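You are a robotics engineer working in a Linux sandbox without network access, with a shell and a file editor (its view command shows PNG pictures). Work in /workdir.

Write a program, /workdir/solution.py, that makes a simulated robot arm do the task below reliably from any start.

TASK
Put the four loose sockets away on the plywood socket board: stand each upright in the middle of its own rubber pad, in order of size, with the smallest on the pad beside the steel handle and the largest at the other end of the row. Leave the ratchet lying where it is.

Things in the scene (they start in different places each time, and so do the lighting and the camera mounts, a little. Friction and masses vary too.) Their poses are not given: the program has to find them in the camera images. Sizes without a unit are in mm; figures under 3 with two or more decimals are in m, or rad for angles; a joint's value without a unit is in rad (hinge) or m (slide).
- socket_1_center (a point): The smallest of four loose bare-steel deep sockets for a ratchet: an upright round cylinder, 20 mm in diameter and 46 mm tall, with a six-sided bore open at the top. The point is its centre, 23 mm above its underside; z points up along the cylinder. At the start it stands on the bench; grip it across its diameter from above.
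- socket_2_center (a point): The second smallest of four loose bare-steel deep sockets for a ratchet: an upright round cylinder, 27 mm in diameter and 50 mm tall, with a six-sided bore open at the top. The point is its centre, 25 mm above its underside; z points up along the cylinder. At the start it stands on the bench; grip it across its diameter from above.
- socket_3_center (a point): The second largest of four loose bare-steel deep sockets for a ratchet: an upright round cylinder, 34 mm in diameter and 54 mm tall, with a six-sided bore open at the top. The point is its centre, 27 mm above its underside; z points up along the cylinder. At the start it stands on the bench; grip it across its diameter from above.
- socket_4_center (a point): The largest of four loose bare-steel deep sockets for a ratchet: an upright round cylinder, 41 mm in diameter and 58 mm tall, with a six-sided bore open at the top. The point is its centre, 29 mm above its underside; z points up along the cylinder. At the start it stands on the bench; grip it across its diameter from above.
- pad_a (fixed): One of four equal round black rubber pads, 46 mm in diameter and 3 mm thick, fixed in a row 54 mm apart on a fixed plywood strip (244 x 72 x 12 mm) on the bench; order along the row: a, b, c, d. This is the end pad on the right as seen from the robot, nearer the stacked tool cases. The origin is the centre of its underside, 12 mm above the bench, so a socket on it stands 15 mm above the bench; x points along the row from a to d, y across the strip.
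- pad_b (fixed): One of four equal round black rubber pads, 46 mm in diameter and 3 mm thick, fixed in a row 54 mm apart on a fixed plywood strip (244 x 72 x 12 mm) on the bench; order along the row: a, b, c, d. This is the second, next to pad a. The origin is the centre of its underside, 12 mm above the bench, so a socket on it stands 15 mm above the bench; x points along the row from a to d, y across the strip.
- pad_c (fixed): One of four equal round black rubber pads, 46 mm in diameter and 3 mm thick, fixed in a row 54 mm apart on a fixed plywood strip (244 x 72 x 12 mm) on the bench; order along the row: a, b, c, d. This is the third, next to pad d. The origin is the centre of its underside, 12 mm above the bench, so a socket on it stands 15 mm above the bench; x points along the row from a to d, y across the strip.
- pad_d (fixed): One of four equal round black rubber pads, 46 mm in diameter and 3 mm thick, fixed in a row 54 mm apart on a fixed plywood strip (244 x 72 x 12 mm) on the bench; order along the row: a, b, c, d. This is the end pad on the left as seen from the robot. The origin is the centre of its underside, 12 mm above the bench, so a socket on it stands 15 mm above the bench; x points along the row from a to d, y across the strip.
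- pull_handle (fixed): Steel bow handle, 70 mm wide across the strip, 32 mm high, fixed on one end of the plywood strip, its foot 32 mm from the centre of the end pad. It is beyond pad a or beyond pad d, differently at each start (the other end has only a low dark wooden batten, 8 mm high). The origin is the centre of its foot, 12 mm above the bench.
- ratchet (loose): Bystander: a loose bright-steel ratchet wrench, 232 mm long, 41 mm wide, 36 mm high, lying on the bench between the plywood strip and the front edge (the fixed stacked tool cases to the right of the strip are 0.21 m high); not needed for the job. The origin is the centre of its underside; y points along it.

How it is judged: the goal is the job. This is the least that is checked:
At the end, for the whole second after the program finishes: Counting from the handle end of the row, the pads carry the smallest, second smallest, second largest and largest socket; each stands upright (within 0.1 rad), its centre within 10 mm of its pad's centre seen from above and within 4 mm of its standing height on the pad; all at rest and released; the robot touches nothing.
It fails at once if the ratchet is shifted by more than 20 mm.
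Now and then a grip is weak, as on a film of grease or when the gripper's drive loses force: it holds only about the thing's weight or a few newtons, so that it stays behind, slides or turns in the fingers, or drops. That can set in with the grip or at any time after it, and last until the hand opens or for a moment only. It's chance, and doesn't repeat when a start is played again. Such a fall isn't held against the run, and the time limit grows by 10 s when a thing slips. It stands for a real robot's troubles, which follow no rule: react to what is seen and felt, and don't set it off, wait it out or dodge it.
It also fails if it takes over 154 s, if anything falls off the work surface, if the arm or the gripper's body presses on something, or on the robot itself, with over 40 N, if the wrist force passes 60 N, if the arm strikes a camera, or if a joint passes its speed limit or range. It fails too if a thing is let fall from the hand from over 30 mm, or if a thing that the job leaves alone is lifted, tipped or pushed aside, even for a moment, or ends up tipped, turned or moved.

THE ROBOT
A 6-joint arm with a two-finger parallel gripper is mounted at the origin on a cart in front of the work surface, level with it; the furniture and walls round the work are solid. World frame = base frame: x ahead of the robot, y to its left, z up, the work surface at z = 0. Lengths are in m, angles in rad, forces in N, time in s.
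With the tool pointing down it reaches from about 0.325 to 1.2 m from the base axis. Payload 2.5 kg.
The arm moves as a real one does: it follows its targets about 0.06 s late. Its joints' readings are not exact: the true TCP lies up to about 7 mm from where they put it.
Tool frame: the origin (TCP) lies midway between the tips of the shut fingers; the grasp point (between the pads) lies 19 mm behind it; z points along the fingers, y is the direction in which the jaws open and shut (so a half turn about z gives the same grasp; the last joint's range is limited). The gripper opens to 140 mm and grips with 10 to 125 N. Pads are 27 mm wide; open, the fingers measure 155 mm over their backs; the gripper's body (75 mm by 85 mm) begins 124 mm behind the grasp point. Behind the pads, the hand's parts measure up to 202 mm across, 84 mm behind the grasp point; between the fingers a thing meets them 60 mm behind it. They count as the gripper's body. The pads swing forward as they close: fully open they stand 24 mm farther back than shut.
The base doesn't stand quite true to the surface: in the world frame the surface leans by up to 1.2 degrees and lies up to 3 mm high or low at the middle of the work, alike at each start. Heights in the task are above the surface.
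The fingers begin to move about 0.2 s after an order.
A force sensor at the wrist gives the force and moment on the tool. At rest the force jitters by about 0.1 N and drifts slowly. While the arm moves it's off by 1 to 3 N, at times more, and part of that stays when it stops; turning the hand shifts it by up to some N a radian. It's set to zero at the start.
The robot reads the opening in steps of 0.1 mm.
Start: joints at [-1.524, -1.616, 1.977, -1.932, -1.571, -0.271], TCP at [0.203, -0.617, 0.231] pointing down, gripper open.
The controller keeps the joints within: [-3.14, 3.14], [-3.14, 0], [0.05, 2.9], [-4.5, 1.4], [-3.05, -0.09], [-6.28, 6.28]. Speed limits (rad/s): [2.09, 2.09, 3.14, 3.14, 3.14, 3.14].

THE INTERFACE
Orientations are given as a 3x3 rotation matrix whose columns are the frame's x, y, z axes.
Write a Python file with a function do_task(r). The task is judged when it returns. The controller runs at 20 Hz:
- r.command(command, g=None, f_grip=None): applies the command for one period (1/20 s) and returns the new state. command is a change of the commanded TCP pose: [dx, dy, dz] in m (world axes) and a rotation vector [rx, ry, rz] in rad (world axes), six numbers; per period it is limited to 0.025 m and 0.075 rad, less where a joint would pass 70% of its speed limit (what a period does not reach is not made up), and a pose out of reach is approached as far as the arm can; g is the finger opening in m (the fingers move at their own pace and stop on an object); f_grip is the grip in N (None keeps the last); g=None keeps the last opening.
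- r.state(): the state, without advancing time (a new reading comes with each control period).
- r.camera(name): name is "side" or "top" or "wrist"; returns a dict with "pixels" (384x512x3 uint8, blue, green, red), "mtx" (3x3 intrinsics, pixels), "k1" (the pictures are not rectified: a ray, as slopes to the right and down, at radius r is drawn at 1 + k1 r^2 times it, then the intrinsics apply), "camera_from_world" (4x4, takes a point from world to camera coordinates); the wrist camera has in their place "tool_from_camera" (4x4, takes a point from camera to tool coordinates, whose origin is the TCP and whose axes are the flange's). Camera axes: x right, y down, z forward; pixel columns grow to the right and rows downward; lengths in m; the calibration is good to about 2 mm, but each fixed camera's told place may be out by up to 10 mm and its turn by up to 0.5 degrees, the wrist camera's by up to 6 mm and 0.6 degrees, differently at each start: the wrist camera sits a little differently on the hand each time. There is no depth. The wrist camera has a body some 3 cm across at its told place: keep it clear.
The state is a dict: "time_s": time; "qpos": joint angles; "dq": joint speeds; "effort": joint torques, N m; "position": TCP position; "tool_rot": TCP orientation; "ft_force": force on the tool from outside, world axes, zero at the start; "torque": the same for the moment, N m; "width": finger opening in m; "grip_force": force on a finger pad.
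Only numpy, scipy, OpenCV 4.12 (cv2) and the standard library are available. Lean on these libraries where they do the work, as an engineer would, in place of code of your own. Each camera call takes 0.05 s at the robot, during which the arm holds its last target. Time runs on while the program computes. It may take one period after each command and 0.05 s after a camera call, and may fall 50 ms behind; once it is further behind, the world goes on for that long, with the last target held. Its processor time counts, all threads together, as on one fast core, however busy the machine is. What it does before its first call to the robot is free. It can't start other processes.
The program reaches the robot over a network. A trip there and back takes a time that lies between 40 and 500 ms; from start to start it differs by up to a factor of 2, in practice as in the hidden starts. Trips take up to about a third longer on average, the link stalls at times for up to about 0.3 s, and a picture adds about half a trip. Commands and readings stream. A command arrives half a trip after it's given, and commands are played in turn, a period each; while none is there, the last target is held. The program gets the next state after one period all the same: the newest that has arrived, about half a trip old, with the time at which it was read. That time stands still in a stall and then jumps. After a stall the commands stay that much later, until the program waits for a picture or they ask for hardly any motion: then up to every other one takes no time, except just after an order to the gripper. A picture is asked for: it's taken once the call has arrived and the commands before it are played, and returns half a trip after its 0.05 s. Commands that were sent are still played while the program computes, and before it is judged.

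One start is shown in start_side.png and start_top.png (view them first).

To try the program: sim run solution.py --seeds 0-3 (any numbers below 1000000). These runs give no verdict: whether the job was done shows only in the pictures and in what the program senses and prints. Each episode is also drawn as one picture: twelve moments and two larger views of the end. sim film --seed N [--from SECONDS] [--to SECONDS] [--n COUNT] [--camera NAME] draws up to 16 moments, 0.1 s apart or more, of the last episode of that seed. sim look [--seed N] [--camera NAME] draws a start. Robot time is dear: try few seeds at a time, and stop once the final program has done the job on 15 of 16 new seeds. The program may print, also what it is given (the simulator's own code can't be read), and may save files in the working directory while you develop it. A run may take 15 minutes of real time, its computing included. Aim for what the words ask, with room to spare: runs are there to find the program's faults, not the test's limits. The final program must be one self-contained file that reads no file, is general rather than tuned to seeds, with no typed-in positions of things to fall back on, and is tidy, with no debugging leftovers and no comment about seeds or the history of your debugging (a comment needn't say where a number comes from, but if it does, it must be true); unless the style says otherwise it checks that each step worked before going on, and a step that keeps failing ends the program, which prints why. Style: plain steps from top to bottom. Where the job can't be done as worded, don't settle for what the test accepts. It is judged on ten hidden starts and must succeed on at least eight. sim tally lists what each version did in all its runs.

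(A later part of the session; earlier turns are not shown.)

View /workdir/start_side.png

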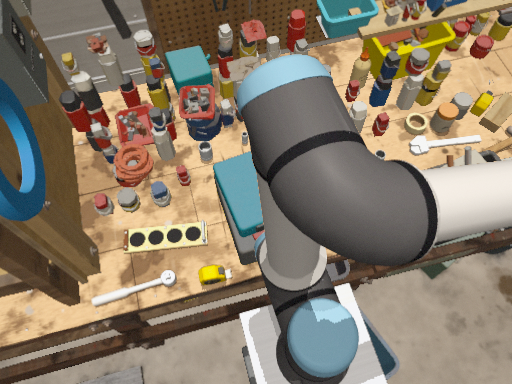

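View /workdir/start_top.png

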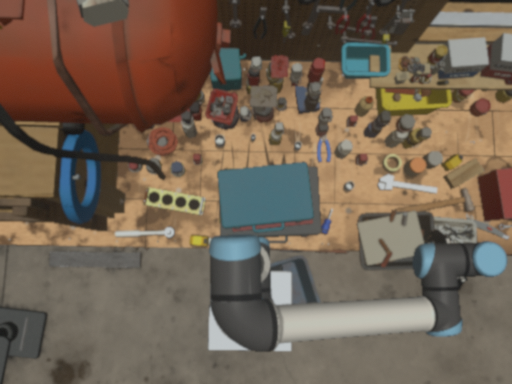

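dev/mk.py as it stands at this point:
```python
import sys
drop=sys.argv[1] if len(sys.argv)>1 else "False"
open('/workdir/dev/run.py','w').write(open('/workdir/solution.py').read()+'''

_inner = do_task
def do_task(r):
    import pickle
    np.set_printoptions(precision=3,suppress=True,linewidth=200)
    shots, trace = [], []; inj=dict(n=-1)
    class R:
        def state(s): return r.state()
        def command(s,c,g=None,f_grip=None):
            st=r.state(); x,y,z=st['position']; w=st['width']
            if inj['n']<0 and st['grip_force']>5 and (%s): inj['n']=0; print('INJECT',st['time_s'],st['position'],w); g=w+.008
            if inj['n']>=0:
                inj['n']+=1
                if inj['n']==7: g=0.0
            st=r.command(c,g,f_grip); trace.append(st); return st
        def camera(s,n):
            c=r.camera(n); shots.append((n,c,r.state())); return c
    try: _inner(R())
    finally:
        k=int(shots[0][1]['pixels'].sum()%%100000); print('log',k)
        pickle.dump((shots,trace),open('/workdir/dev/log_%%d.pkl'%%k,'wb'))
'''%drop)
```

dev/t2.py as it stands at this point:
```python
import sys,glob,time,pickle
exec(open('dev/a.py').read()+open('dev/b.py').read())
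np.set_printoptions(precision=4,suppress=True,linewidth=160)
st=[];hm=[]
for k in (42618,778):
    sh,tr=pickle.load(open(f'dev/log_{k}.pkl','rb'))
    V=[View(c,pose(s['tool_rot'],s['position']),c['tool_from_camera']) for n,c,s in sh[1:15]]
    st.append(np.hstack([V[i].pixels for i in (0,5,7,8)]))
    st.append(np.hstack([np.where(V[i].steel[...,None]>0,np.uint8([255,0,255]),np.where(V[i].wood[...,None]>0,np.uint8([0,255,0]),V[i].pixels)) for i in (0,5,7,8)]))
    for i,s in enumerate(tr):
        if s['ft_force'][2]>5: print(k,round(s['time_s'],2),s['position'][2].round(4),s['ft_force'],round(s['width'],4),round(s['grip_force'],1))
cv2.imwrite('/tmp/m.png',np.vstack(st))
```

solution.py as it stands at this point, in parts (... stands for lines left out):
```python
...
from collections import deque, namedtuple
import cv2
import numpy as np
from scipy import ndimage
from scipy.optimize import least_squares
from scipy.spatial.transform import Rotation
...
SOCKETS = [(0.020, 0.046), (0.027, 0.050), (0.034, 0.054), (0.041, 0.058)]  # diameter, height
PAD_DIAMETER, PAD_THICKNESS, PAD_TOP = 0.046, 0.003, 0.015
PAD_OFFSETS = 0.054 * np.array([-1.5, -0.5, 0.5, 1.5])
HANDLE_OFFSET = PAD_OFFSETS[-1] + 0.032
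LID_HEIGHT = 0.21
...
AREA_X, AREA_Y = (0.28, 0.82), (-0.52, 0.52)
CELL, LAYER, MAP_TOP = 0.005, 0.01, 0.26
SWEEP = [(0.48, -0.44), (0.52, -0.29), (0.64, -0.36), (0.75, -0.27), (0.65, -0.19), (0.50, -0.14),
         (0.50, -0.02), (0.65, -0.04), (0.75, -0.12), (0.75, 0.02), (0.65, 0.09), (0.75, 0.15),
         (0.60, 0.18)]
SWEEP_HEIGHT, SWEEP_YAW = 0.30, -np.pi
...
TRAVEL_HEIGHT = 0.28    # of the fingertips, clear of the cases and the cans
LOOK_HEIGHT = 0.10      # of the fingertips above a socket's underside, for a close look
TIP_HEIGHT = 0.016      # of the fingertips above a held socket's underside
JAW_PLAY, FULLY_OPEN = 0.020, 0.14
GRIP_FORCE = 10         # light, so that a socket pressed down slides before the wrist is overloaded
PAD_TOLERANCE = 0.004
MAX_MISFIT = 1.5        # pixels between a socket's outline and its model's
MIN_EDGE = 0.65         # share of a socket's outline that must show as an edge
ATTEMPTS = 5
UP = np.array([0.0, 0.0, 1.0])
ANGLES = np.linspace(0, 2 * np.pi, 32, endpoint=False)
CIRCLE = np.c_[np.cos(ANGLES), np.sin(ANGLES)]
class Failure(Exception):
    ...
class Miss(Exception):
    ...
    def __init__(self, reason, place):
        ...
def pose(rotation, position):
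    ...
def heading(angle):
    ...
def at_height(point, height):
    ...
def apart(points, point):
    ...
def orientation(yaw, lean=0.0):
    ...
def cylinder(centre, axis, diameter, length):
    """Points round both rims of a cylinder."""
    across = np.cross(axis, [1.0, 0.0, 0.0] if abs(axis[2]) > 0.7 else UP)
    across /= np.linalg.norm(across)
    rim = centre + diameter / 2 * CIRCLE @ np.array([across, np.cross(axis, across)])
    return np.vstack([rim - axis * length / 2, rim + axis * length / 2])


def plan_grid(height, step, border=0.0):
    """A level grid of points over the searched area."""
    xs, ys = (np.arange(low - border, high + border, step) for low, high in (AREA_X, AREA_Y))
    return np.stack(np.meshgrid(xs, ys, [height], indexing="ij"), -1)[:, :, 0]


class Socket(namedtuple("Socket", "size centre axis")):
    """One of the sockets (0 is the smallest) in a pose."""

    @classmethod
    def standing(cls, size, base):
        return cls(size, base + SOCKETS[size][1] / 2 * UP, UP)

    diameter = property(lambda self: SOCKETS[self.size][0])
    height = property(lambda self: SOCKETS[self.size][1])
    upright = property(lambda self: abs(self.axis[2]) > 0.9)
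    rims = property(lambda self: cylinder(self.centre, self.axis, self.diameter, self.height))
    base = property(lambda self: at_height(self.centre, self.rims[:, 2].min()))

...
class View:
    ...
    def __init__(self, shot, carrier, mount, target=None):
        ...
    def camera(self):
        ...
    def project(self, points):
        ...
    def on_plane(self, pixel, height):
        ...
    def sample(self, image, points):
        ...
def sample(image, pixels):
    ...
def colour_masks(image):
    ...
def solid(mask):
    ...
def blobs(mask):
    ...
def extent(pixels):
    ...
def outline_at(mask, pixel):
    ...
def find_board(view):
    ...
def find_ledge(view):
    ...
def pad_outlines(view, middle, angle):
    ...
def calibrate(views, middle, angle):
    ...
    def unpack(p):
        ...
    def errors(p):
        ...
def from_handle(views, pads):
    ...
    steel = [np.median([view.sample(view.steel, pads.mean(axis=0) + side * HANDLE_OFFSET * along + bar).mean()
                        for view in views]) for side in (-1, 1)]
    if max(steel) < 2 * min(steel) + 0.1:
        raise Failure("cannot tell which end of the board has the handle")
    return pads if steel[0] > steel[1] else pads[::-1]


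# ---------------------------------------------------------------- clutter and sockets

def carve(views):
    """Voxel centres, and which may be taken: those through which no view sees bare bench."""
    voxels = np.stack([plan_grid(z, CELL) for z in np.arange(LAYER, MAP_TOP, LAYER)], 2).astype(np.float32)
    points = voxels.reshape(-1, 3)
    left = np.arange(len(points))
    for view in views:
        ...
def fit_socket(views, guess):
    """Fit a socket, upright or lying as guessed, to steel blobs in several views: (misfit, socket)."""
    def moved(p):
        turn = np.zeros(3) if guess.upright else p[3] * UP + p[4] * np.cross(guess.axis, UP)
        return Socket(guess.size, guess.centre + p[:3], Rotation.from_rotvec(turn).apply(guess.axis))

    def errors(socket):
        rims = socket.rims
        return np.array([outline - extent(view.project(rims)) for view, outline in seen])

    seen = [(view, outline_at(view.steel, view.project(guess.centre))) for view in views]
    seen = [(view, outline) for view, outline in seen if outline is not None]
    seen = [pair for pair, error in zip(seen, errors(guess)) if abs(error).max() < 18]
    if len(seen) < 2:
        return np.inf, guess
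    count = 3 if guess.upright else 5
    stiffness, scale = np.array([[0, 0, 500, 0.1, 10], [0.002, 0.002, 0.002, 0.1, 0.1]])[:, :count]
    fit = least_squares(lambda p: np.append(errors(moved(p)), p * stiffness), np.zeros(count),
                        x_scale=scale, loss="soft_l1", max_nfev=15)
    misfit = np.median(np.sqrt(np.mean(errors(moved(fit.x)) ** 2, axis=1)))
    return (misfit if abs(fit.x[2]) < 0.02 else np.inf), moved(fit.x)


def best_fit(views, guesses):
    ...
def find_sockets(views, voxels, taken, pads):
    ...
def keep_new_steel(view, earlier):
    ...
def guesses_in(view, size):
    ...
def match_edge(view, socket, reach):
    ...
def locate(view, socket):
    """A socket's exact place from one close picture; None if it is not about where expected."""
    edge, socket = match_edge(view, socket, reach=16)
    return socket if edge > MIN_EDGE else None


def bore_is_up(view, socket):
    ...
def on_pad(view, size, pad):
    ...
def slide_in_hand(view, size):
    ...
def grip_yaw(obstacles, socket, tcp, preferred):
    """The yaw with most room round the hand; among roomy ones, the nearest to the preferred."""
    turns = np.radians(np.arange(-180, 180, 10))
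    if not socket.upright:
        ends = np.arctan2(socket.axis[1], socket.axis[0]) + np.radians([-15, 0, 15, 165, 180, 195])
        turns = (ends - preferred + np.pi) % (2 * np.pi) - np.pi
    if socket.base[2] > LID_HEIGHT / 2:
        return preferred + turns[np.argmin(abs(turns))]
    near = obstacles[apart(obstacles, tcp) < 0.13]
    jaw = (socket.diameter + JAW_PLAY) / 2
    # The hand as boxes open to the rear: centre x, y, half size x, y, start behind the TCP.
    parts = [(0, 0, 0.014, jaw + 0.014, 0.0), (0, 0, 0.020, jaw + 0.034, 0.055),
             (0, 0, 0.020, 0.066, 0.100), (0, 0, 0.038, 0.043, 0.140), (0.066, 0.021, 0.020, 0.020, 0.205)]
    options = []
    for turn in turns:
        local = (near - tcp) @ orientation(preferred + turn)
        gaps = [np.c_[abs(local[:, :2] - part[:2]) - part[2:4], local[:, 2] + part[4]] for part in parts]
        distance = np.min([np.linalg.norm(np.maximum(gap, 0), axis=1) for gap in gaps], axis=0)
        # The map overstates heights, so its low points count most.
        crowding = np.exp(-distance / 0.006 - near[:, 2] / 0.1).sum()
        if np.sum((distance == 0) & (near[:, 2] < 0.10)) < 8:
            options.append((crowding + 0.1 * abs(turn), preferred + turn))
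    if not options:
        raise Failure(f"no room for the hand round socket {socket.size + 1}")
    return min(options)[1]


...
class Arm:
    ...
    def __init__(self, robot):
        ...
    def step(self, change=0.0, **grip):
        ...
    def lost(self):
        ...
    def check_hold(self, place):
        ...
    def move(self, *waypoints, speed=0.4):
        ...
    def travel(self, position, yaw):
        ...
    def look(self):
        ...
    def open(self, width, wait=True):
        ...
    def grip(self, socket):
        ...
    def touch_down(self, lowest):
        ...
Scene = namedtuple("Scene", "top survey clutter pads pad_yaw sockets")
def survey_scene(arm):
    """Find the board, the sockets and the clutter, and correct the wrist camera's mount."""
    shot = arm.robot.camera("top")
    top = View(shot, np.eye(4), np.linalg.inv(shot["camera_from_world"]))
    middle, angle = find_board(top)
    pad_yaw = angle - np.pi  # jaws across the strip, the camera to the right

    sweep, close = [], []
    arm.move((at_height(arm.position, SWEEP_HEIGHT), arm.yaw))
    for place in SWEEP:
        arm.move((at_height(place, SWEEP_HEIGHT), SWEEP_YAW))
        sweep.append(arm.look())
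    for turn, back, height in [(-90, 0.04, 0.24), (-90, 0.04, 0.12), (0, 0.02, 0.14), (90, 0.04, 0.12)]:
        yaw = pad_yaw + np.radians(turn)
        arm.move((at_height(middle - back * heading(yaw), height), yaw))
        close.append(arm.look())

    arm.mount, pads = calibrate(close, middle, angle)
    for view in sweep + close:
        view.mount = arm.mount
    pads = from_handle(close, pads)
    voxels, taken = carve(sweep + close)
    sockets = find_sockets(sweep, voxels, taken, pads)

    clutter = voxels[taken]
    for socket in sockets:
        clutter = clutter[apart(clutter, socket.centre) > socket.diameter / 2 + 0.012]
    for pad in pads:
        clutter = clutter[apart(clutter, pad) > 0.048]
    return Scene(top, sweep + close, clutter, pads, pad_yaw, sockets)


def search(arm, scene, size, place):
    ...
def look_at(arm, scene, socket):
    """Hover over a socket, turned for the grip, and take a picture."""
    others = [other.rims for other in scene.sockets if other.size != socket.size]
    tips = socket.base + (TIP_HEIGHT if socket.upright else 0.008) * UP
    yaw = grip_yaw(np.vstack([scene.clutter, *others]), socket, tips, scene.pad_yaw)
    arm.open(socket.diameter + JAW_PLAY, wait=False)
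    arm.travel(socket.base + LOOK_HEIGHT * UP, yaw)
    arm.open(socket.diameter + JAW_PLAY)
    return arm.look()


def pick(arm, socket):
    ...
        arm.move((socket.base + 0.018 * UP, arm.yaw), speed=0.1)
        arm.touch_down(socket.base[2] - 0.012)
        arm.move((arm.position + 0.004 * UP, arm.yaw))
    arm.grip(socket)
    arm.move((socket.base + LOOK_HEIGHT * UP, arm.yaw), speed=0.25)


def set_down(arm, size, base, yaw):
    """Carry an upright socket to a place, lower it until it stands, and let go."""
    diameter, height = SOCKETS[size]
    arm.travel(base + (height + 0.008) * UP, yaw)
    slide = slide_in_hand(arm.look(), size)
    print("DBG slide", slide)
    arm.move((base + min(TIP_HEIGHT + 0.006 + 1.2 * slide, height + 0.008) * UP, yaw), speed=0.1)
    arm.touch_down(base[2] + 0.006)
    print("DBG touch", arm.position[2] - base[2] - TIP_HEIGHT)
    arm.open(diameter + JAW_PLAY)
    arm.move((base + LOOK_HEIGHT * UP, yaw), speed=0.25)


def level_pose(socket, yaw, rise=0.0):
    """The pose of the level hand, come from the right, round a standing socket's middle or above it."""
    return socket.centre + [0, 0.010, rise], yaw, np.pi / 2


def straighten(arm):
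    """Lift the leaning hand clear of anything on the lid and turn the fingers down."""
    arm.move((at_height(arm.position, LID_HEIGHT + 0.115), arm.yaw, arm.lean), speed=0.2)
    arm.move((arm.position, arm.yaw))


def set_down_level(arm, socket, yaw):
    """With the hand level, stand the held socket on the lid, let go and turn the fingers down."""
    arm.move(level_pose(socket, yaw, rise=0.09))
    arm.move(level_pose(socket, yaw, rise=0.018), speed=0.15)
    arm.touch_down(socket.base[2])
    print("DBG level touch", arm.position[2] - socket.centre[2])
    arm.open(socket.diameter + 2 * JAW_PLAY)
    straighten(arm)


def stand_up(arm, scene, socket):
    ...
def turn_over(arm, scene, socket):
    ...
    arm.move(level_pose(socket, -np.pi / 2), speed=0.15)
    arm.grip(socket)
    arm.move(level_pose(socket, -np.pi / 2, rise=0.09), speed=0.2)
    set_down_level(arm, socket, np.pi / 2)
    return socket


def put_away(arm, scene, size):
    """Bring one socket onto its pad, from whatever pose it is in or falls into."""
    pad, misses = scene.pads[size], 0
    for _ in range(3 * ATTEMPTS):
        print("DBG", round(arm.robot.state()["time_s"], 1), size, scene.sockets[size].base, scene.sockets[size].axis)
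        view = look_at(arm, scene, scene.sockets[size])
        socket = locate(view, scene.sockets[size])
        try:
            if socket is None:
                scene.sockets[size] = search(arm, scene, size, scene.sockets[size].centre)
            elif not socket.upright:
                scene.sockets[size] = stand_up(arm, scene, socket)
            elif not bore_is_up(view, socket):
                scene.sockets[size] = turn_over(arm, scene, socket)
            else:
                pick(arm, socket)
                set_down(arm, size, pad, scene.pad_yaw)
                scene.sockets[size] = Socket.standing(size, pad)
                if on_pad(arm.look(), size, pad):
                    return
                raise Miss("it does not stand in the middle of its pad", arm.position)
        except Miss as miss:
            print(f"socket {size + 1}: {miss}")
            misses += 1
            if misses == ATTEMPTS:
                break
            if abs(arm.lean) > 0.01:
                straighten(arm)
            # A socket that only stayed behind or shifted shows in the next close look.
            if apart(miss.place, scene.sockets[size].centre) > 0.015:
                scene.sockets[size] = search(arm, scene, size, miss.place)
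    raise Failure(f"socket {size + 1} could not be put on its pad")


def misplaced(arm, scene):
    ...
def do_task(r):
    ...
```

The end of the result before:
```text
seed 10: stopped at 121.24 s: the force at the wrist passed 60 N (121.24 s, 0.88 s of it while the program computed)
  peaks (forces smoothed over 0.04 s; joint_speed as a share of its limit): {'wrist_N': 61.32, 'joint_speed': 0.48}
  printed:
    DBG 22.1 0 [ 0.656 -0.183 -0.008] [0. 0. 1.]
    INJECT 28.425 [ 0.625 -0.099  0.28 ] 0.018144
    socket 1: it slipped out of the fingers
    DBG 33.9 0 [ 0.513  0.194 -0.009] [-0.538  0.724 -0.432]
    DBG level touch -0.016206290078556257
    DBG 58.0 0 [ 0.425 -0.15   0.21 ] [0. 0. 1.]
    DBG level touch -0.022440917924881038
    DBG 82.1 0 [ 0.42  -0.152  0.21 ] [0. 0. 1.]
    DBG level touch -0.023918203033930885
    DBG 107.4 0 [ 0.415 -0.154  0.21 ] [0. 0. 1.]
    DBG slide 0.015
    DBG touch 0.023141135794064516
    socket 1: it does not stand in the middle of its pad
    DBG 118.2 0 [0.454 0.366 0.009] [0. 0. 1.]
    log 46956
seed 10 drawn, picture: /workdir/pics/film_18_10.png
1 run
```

```bash
cd /workdir; cat > dev/show.py <<'E'
import pickle,cv2,numpy as np,sys
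sh,tr=pickle.load(open(f'/workdir/dev/log_{sys.argv[1]}.pkl','rb'))
a,b=float(sys.argv[2]),float(sys.argv[3])
ims=[]
for i,(n,c,s) in enumerate(sh):
    if a<=s['time_s']<=b:
        im=c['pixels'].copy();cv2.putText(im,f"{i} t={s['time_s']:.1f} {s['position'].round(3)} w={s['width']*1000:.0f}",(5,375),0,.5,(0,255,255),1);ims.append(im)
ims=ims[:20];ims+=[ims[0]*0]*(-len(ims)%4)
cv2.imwrite('/tmp/m.png',np.vstack([np.hstack(ims[i:i+4]) for i in range(0,len(ims),4)]))
E
python3 dev/show.py 46956 28 122; sim film --seed 10 --from 36 --to 60 --n 16 --camera top
```

View /tmp/m.png

```text
picture: /workdir/pics/part_0_10.png
```

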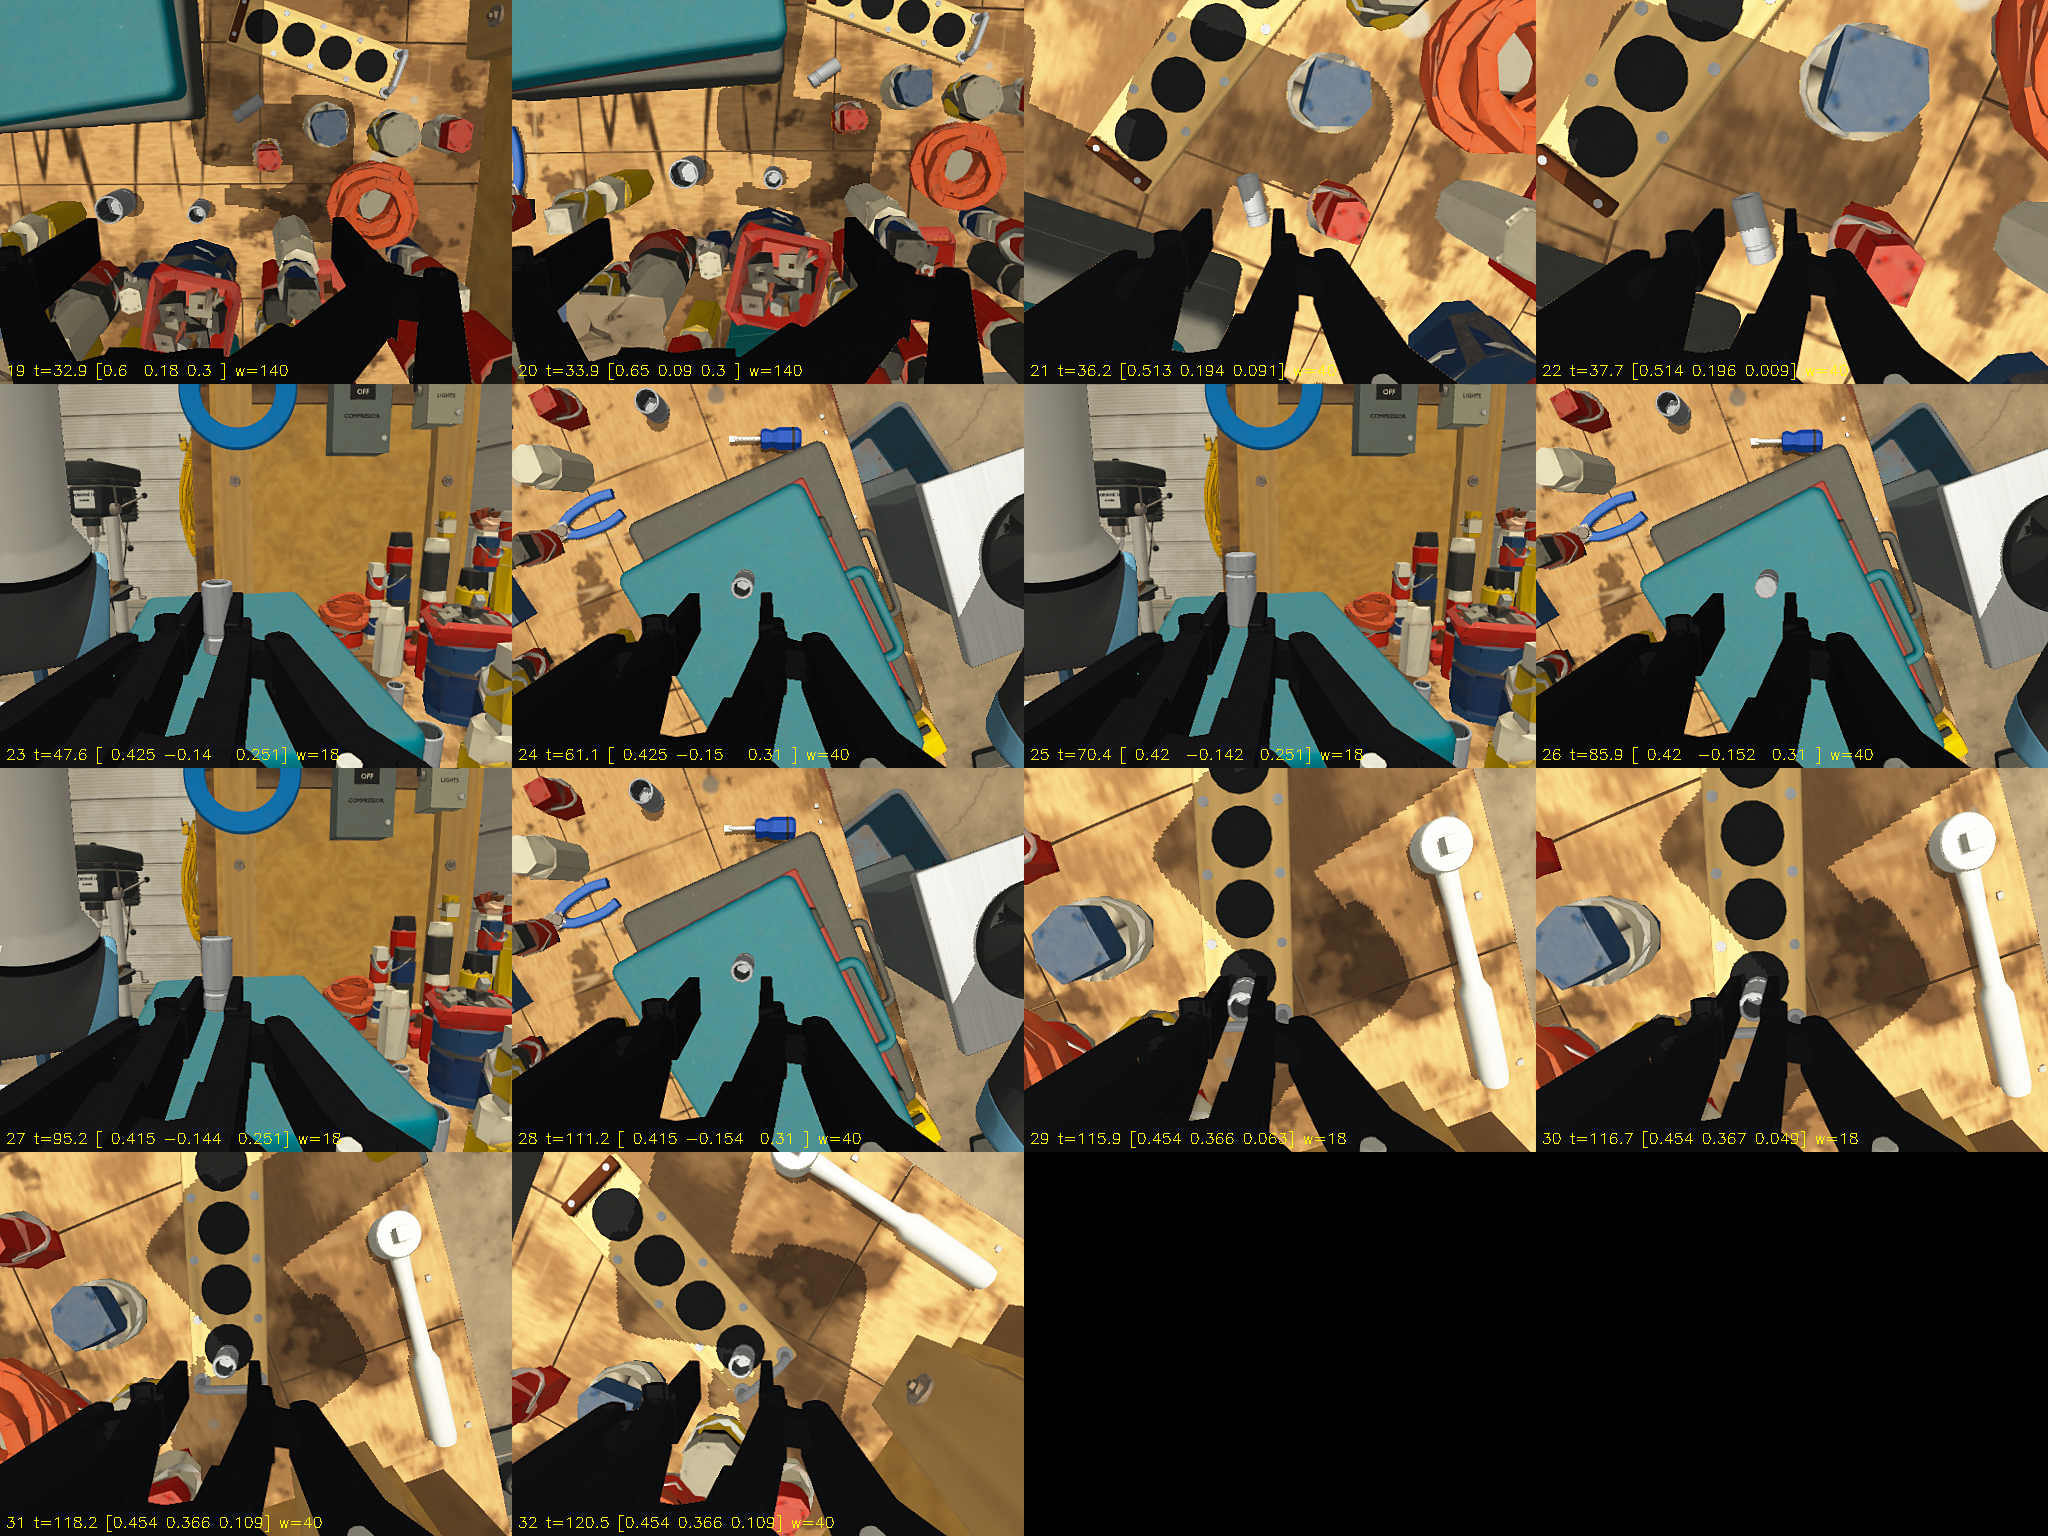

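```bash
cd /workdir; python3 - <<'E'
s=open('solution.py').read()
def rep(a,b):
    global s
    assert s.count(a)==1,a
    s=s.replace(a,b)
def between(a,b,new):
    global s
    i=s.index(a);j=s.index(b,i);s=s[:i]+new+s[j:]
rep("""        turn = np.zeros(3) if guess.upright else p[3] * UP + p[4] * np.cross(guess.axis, UP)
        return Socket(guess.size, guess.centre + p[:3], Rotation.from_rotvec(turn).apply(guess.axis))
""","""        return guess._replace(centre=guess.centre + p[:3]).turned(p[3])
""")
between("    count = 3 if","    misfit = np.median","""    fit = least_squares(lambda p: np.append(errors(moved(p)), p[2:] * [500, 0.1]), np.zeros(4),
                        x_scale=[0.002, 0.002, 0.002, 0.1], loss="soft_l1", max_nfev=15)
""")
rep("abs(fit.x[2]) < 0.02 ","abs(fit.x[2]) < 0.03 ")
rep("""    diameter = property""","""    def turned(self, angle):
        return self._replace(axis=Rotation.from_rotvec(angle * UP).apply(self.axis))

    diameter = property""")
rep("abs(self.axis[2]) > 0.9)","self.axis[2] > 0.5)")
rep("if abs(axis[2]) > 0.7 else","if axis[2] > 0.5 else")
rep("""    edge, socket = match_edge(view, socket, reach=16)
""","""    turns = [0.0] if socket.upright else np.radians([-12, -6, 0, 6, 12])
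    edge, socket = max((match_edge(view, socket.turned(turn), reach=16) for turn in turns), key=lambda m: m[0])
""")
rep("""    if socket.base[2] > LID_HEIGHT / 2:
        return preferred + turns[np.argmin(abs(turns))]
    near = obstacles[apart(obstacles, tcp) < 0.13]
""","""    near = obstacles[(apart(obstacles, tcp) < 0.13) & (not socket.on_lid)]
""")
rep("""    rims = property""","""    on_lid = property(lambda self: self.centre[2] > LID_HEIGHT / 2)
    rims = property""")
rep("""    turns = np.radians(np.arange(-180, 180, 10))
    if not socket.upright:
        ends = np.arctan2(socket.axis[1], socket.axis[0]) + np.radians([-15, 0, 15, 165, 180, 195])
        turns = (ends - preferred + np.pi) % (2 * np.pi) - np.pi
""","""    turns = np.radians(np.arange(-180, 180, 10))
    costs = 0.1 * abs(turns)
    if not socket.upright:
        ends = np.arctan2(socket.axis[1], socket.axis[0]) + np.radians([0, 180, -15, 15, 165, 195])
        turns = (ends - preferred + np.pi) % (2 * np.pi) - np.pi
        costs = 0.1 * abs(turns) + [0, 0, 3, 3, 3, 3]  # closing jaws straighten a slightly skew socket
""")
rep("    for turn in turns:\n        local","    for turn, cost in zip(turns, costs):\n        local")
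rep("crowding + 0.1 * abs(turn),","crowding + cost,")
rep("""    for pad in pads:
        clutter = clutter[apart(clutter, pad) > 0.048]
""","""    for pad in pads:
        clutter = clutter[apart(clutter, pad) > 0.048]
    clutter = np.vstack([clutter, handle_points(pads)])
""")
rep('''# ---------------------------------------------------------------- clutter and sockets
''','''def handle_points(pads):
    """Points that fill the handle's bow, given the pads in order from it."""
    along = (pads[0] - pads[3]) / np.linalg.norm(pads[0] - pads[3])
    local = np.mgrid[-0.004:0.005:0.004, -0.035:0.036:CELL, 0:0.031:LAYER].reshape(3, -1).T
    return pads.mean(axis=0) + HANDLE_OFFSET * along + local @ [along, np.cross(UP, along), UP]


# ---------------------------------------------------------------- clutter and sockets
''')
rep("""    yaw = grip_yaw(np.vstack([scene.clutter, *others]), socket, tips, scene.pad_yaw)
""","""    if socket.upright and socket.on_lid:
        yaw = arm.yaw
    elif socket.upright and apart(scene.pads, socket.centre).min() < 0.015:
        yaw = scene.pad_yaw
    else:
        yaw = grip_yaw(np.vstack([scene.clutter, *others]), socket, tips, scene.pad_yaw)
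""")
between("def set_down_level","def put_away",'''def level_yaw(yaw):
    """The nearest yaw at which the jaws of the level hand shut sideways."""
    return np.pi * (np.floor(yaw / np.pi) + 0.5)


def set_down_level(arm, socket, yaw):
    """With the hand level, stand the held socket on the lid and let go; return it as it stands."""
    arm.move(level_pose(socket, yaw, rise=0.08))
    arm.move(level_pose(socket, yaw, rise=0.012), speed=0.15)
    arm.touch_down(socket.centre[2] - 0.035)
    socket = socket._replace(centre=at_height(socket.centre, arm.position[2]))
    print("DBG level touch", socket.base)
    arm.open(socket.diameter + JAW_PLAY)
    straighten(arm)
    return socket


def stand_up(arm, scene, socket):
    """Pick up a lying socket and stand it on the lid, on whichever end comes down."""
    standing = Socket.standing(socket.size, find_ledge(scene.top))
    pick(arm, socket)
    arm.travel(standing.centre + 0.08 * UP, level_yaw(arm.yaw))
    return set_down_level(arm, standing, arm.yaw)


def turn_over(arm, scene, socket):
    """Bring a socket that stands on its open end to the lid's edge or, once there, turn it over."""
    ledge = find_ledge(scene.top)
    if not socket.on_lid or apart(socket.centre, ledge) > 0.025:
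        pick(arm, socket)
        return set_down(arm, socket.size, ledge, level_yaw(arm.yaw), depth=0.035)
    yaw = level_yaw(arm.yaw)
    arm.move(level_pose(socket, yaw, rise=0.09))
    arm.move(level_pose(socket, yaw), speed=0.15)
    arm.grip(socket)
    arm.move(level_pose(socket, yaw, rise=0.08), speed=0.2)
    return set_down_level(arm, socket, yaw + (np.pi if yaw < 0 else -np.pi))


''')
between("def set_down(","def level_pose",'''def set_down(arm, size, base, yaw, depth=0.010):
    """Carry an upright socket to a place, lower it until it stands, let go; return it as it stands."""
    diameter, height = SOCKETS[size]
    arm.travel(base + (height + 0.008) * UP, yaw)
    slide = slide_in_hand(arm.look(), size)
    arm.move((base + min(TIP_HEIGHT + 0.006 + 1.2 * slide, height + 0.008) * UP, yaw), speed=0.1)
    arm.touch_down(base[2] + TIP_HEIGHT - depth)
    print("DBG slide", round(slide, 3), "touch", round(arm.position[2] - base[2] - TIP_HEIGHT, 4))
    standing = Socket.standing(size, at_height(base, min(base[2], arm.position[2] - TIP_HEIGHT)))
    arm.open(diameter + JAW_PLAY)
    arm.move((base + LOOK_HEIGHT * UP, yaw), speed=0.25)
    return standing


''')
rep("""    arm.move((at_height(arm.position, LID_HEIGHT + 0.115), arm.yaw, arm.lean), speed=0.2)
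    arm.move((arm.position, arm.yaw))
""","""    clear = at_height(arm.position, LID_HEIGHT + 0.095)
    arm.move((clear, arm.yaw, arm.lean), (clear, arm.yaw), speed=0.2)
""")
open('solution.py','w').write(s)
E
python3 dev/mk.py "z>.2 and x>.5 and y>-.1 and w>.035"; sim run dev/run.py --seeds 11-12
```

```text
seed 11: ran (78.85 s, 1.49 s of it while the program computed)
  peaks (forces smoothed over 0.04 s; joint_speed as a share of its limit): {'wrist_N': 26.79, 'joint_speed': 0.48}
  printed:
    DBG 23.4 0 [ 0.649  0.028 -0.003] [0. 0. 1.]
    socket 1: it slipped out of the fingers
    DBG 29.4 0 [ 0.649  0.028 -0.003] [0. 0. 1.]
    DBG slide 0.006 touch 0.0041
    DBG 39.6 1 [ 0.459 -0.376 -0.011] [0. 0. 1.]
    DBG slide 0.003 touch 0.0009
    DBG 53.3 2 [ 0.663 -0.174 -0.007] [0. 0. 1.]
    DBG slide 0.003 touch 0.0007
    DBG 66.4 3 [ 0.646  0.123 -0.003] [0. 0. 1.]
    INJECT 72.0917 [0.645 0.122 0.221] 0.03942
    socket 4: it slipped out of the fingers
    DBG 77.4 3 [ 0.476  0.157 -0.007] [0.998 0.057 0.   ]
    stopped: no room for the hand round socket 4
    log 79541
seed 12: ran (98.96 s, 1.39 s of it while the program computed)
  peaks (forces smoothed over 0.04 s; joint_speed as a share of its limit): {'wrist_N': 28.81, 'joint_speed': 0.48}
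  printed:
    DBG 22.3 0 [0.649 0.115 0.003] [0. 0. 1.]
    DBG slide 0.006 touch 0.0027
    DBG 35.6 1 [ 0.679 -0.011  0.002] [0. 0. 1.]
    DBG slide 0.006 touch 0.0018
    DBG 47.8 2 [ 0.462 -0.364 -0.004] [0. 0. 1.]
    DBG slide 0.006 touch 0.001
    DBG 61.1 3 [ 0.646 -0.19  -0.001] [0. 0. 1.]
    INJECT 67.5 [ 0.589 -0.096  0.28 ] 0.039312
    socket 4: it slipped out of the fingers
    stopped: socket 4 is nowhere to be seen
    log 64534
seed 11 drawn, picture: /workdir/pics/film_20_11.png
seed 12 drawn, picture: /workdir/pics/film_20_12.png
2 run
```

```bash
cd /workdir; python3 dev/show.py 79541 72 122; cp /tmp/m.png /tmp/m1.png; python3 dev/show.py 64534 67 122; sim film --seed 12 --from 67.4 --to 70.4 --n 16 --camera top;  sim film --seed 11 --from 72 --to 74 --n 16 --camera top
```

View /tmp/m.png

View /tmp/m1.png

```text
picture: /workdir/pics/part_1_12.png
picture: /workdir/pics/part_2_11.png
```

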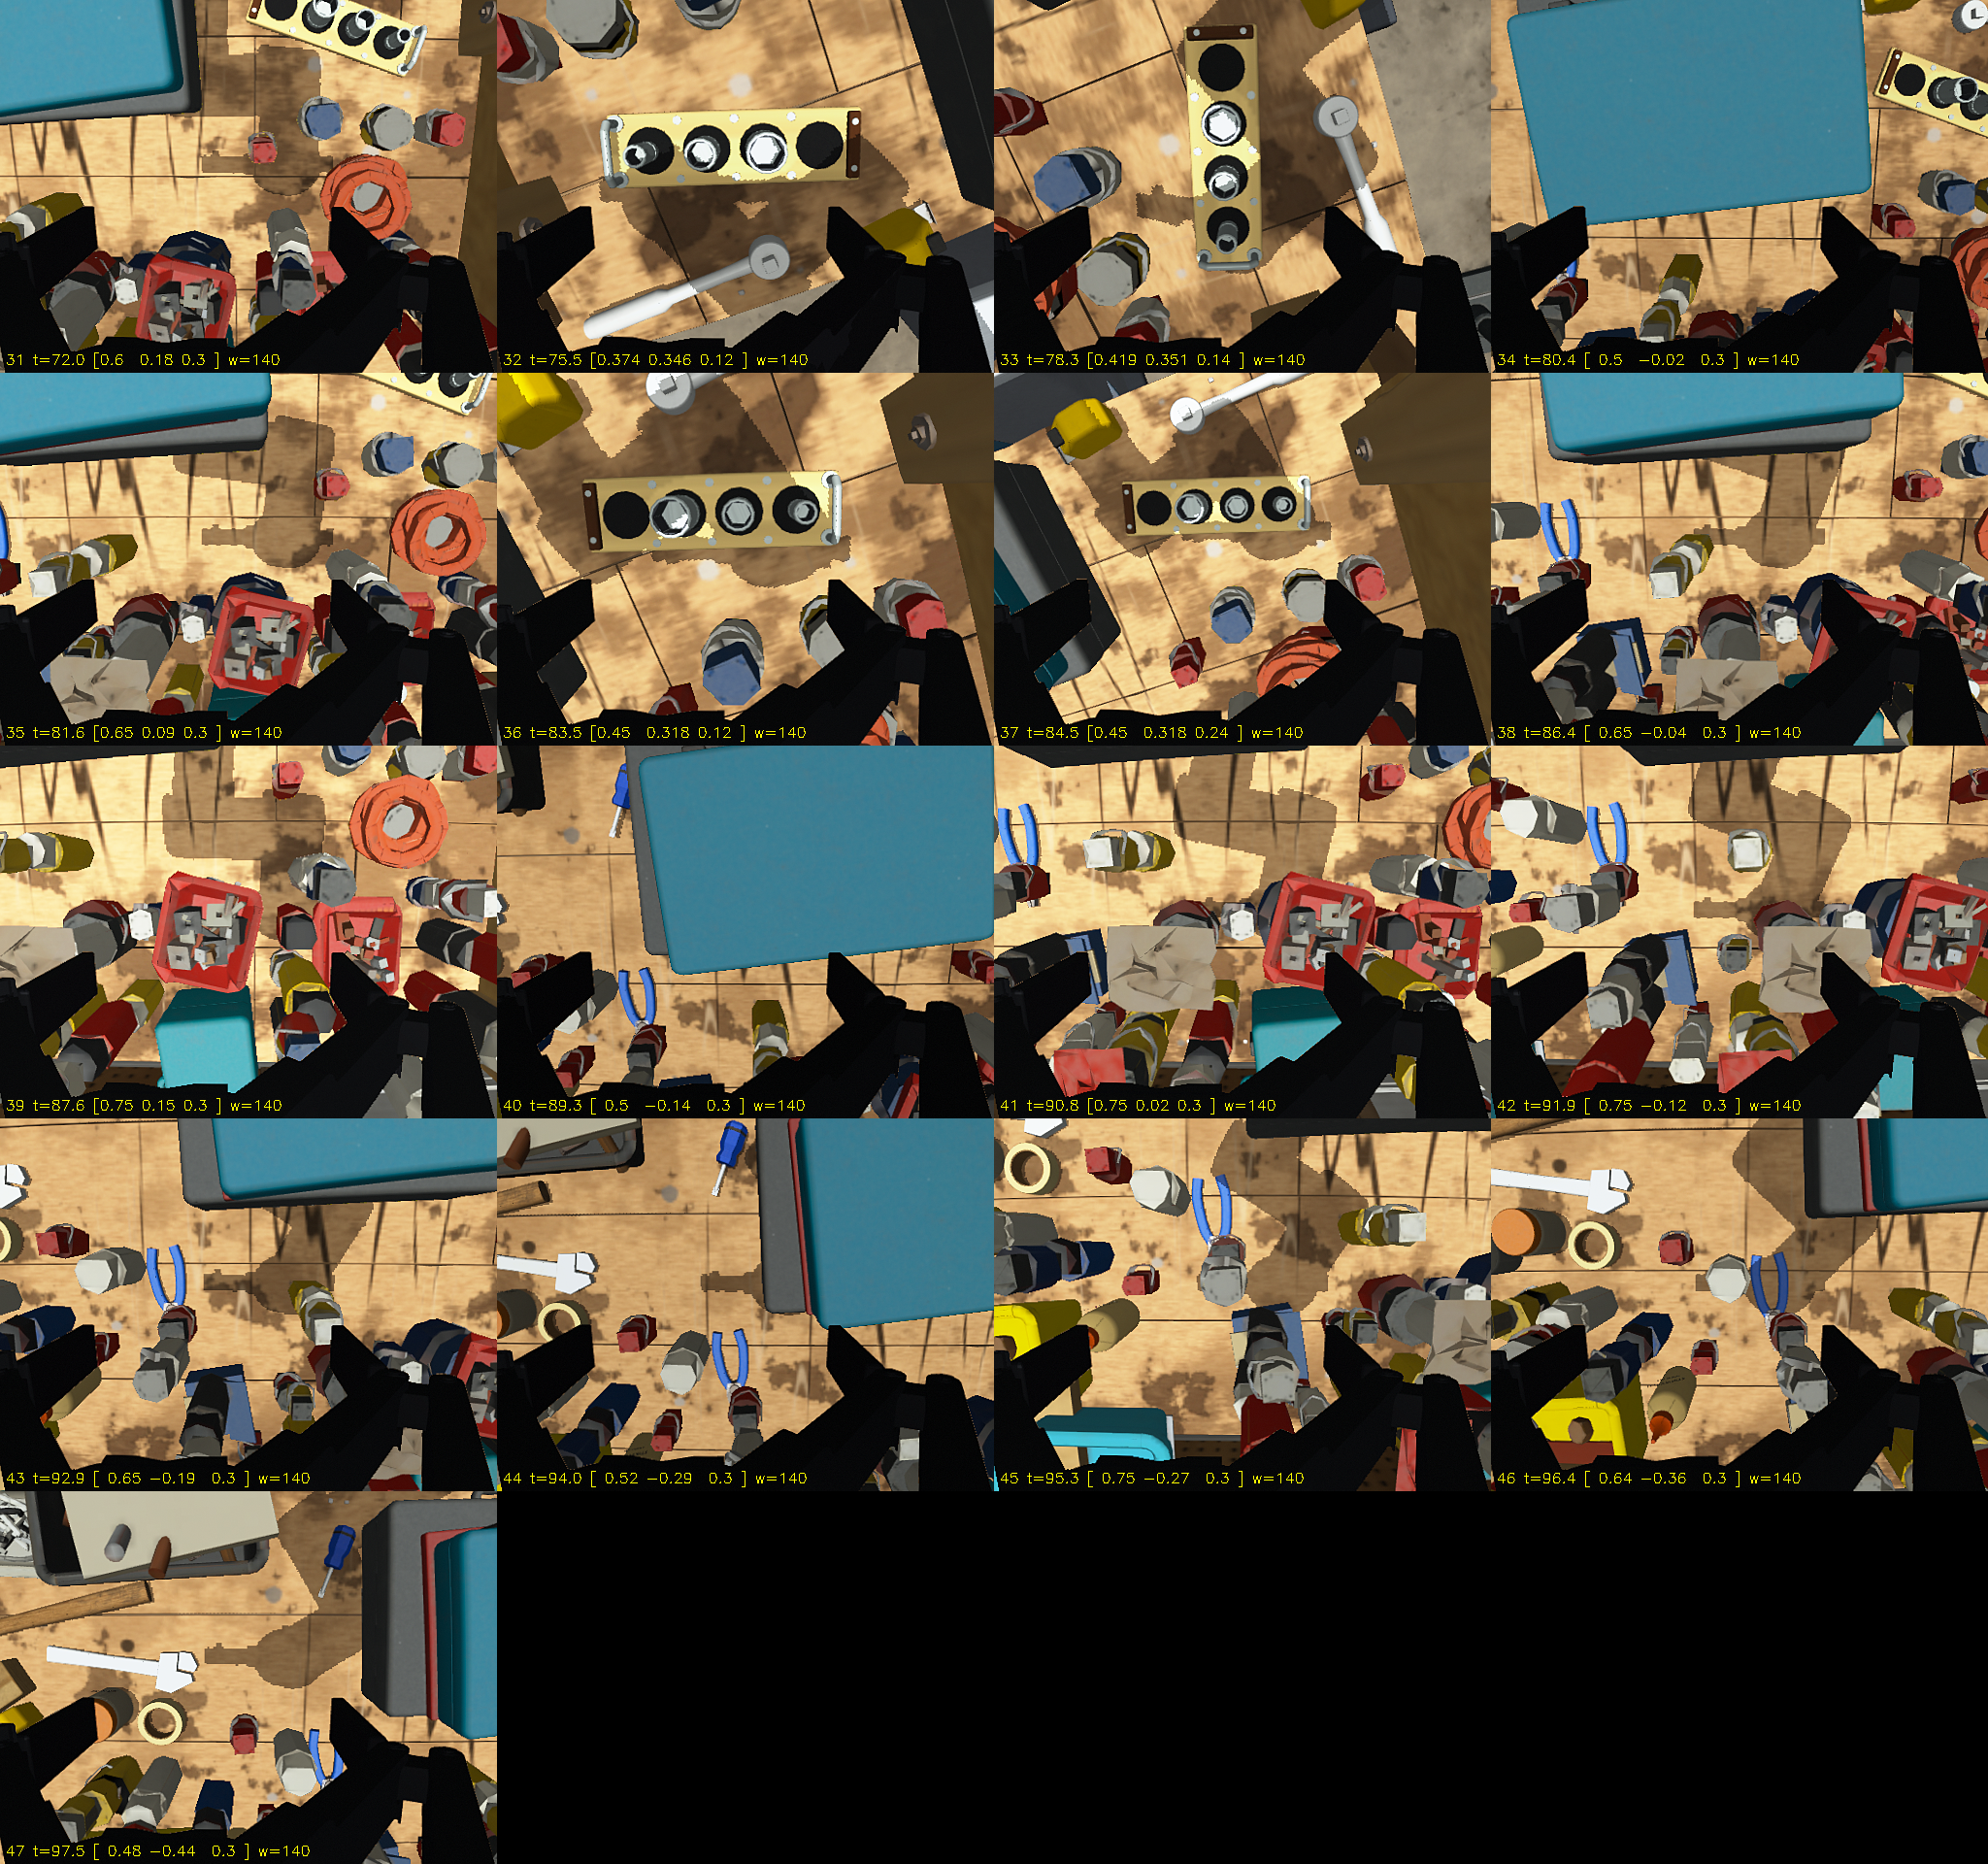

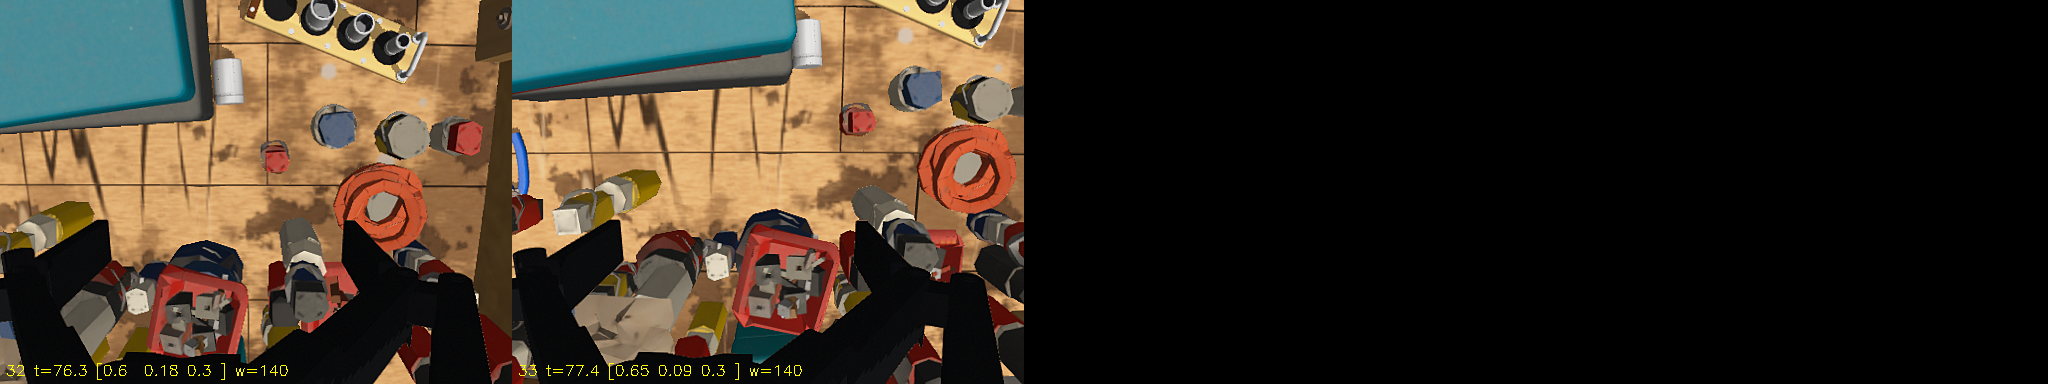

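View /workdir/pics/part_1_12.png

View /workdir/pics/film_20_12.png

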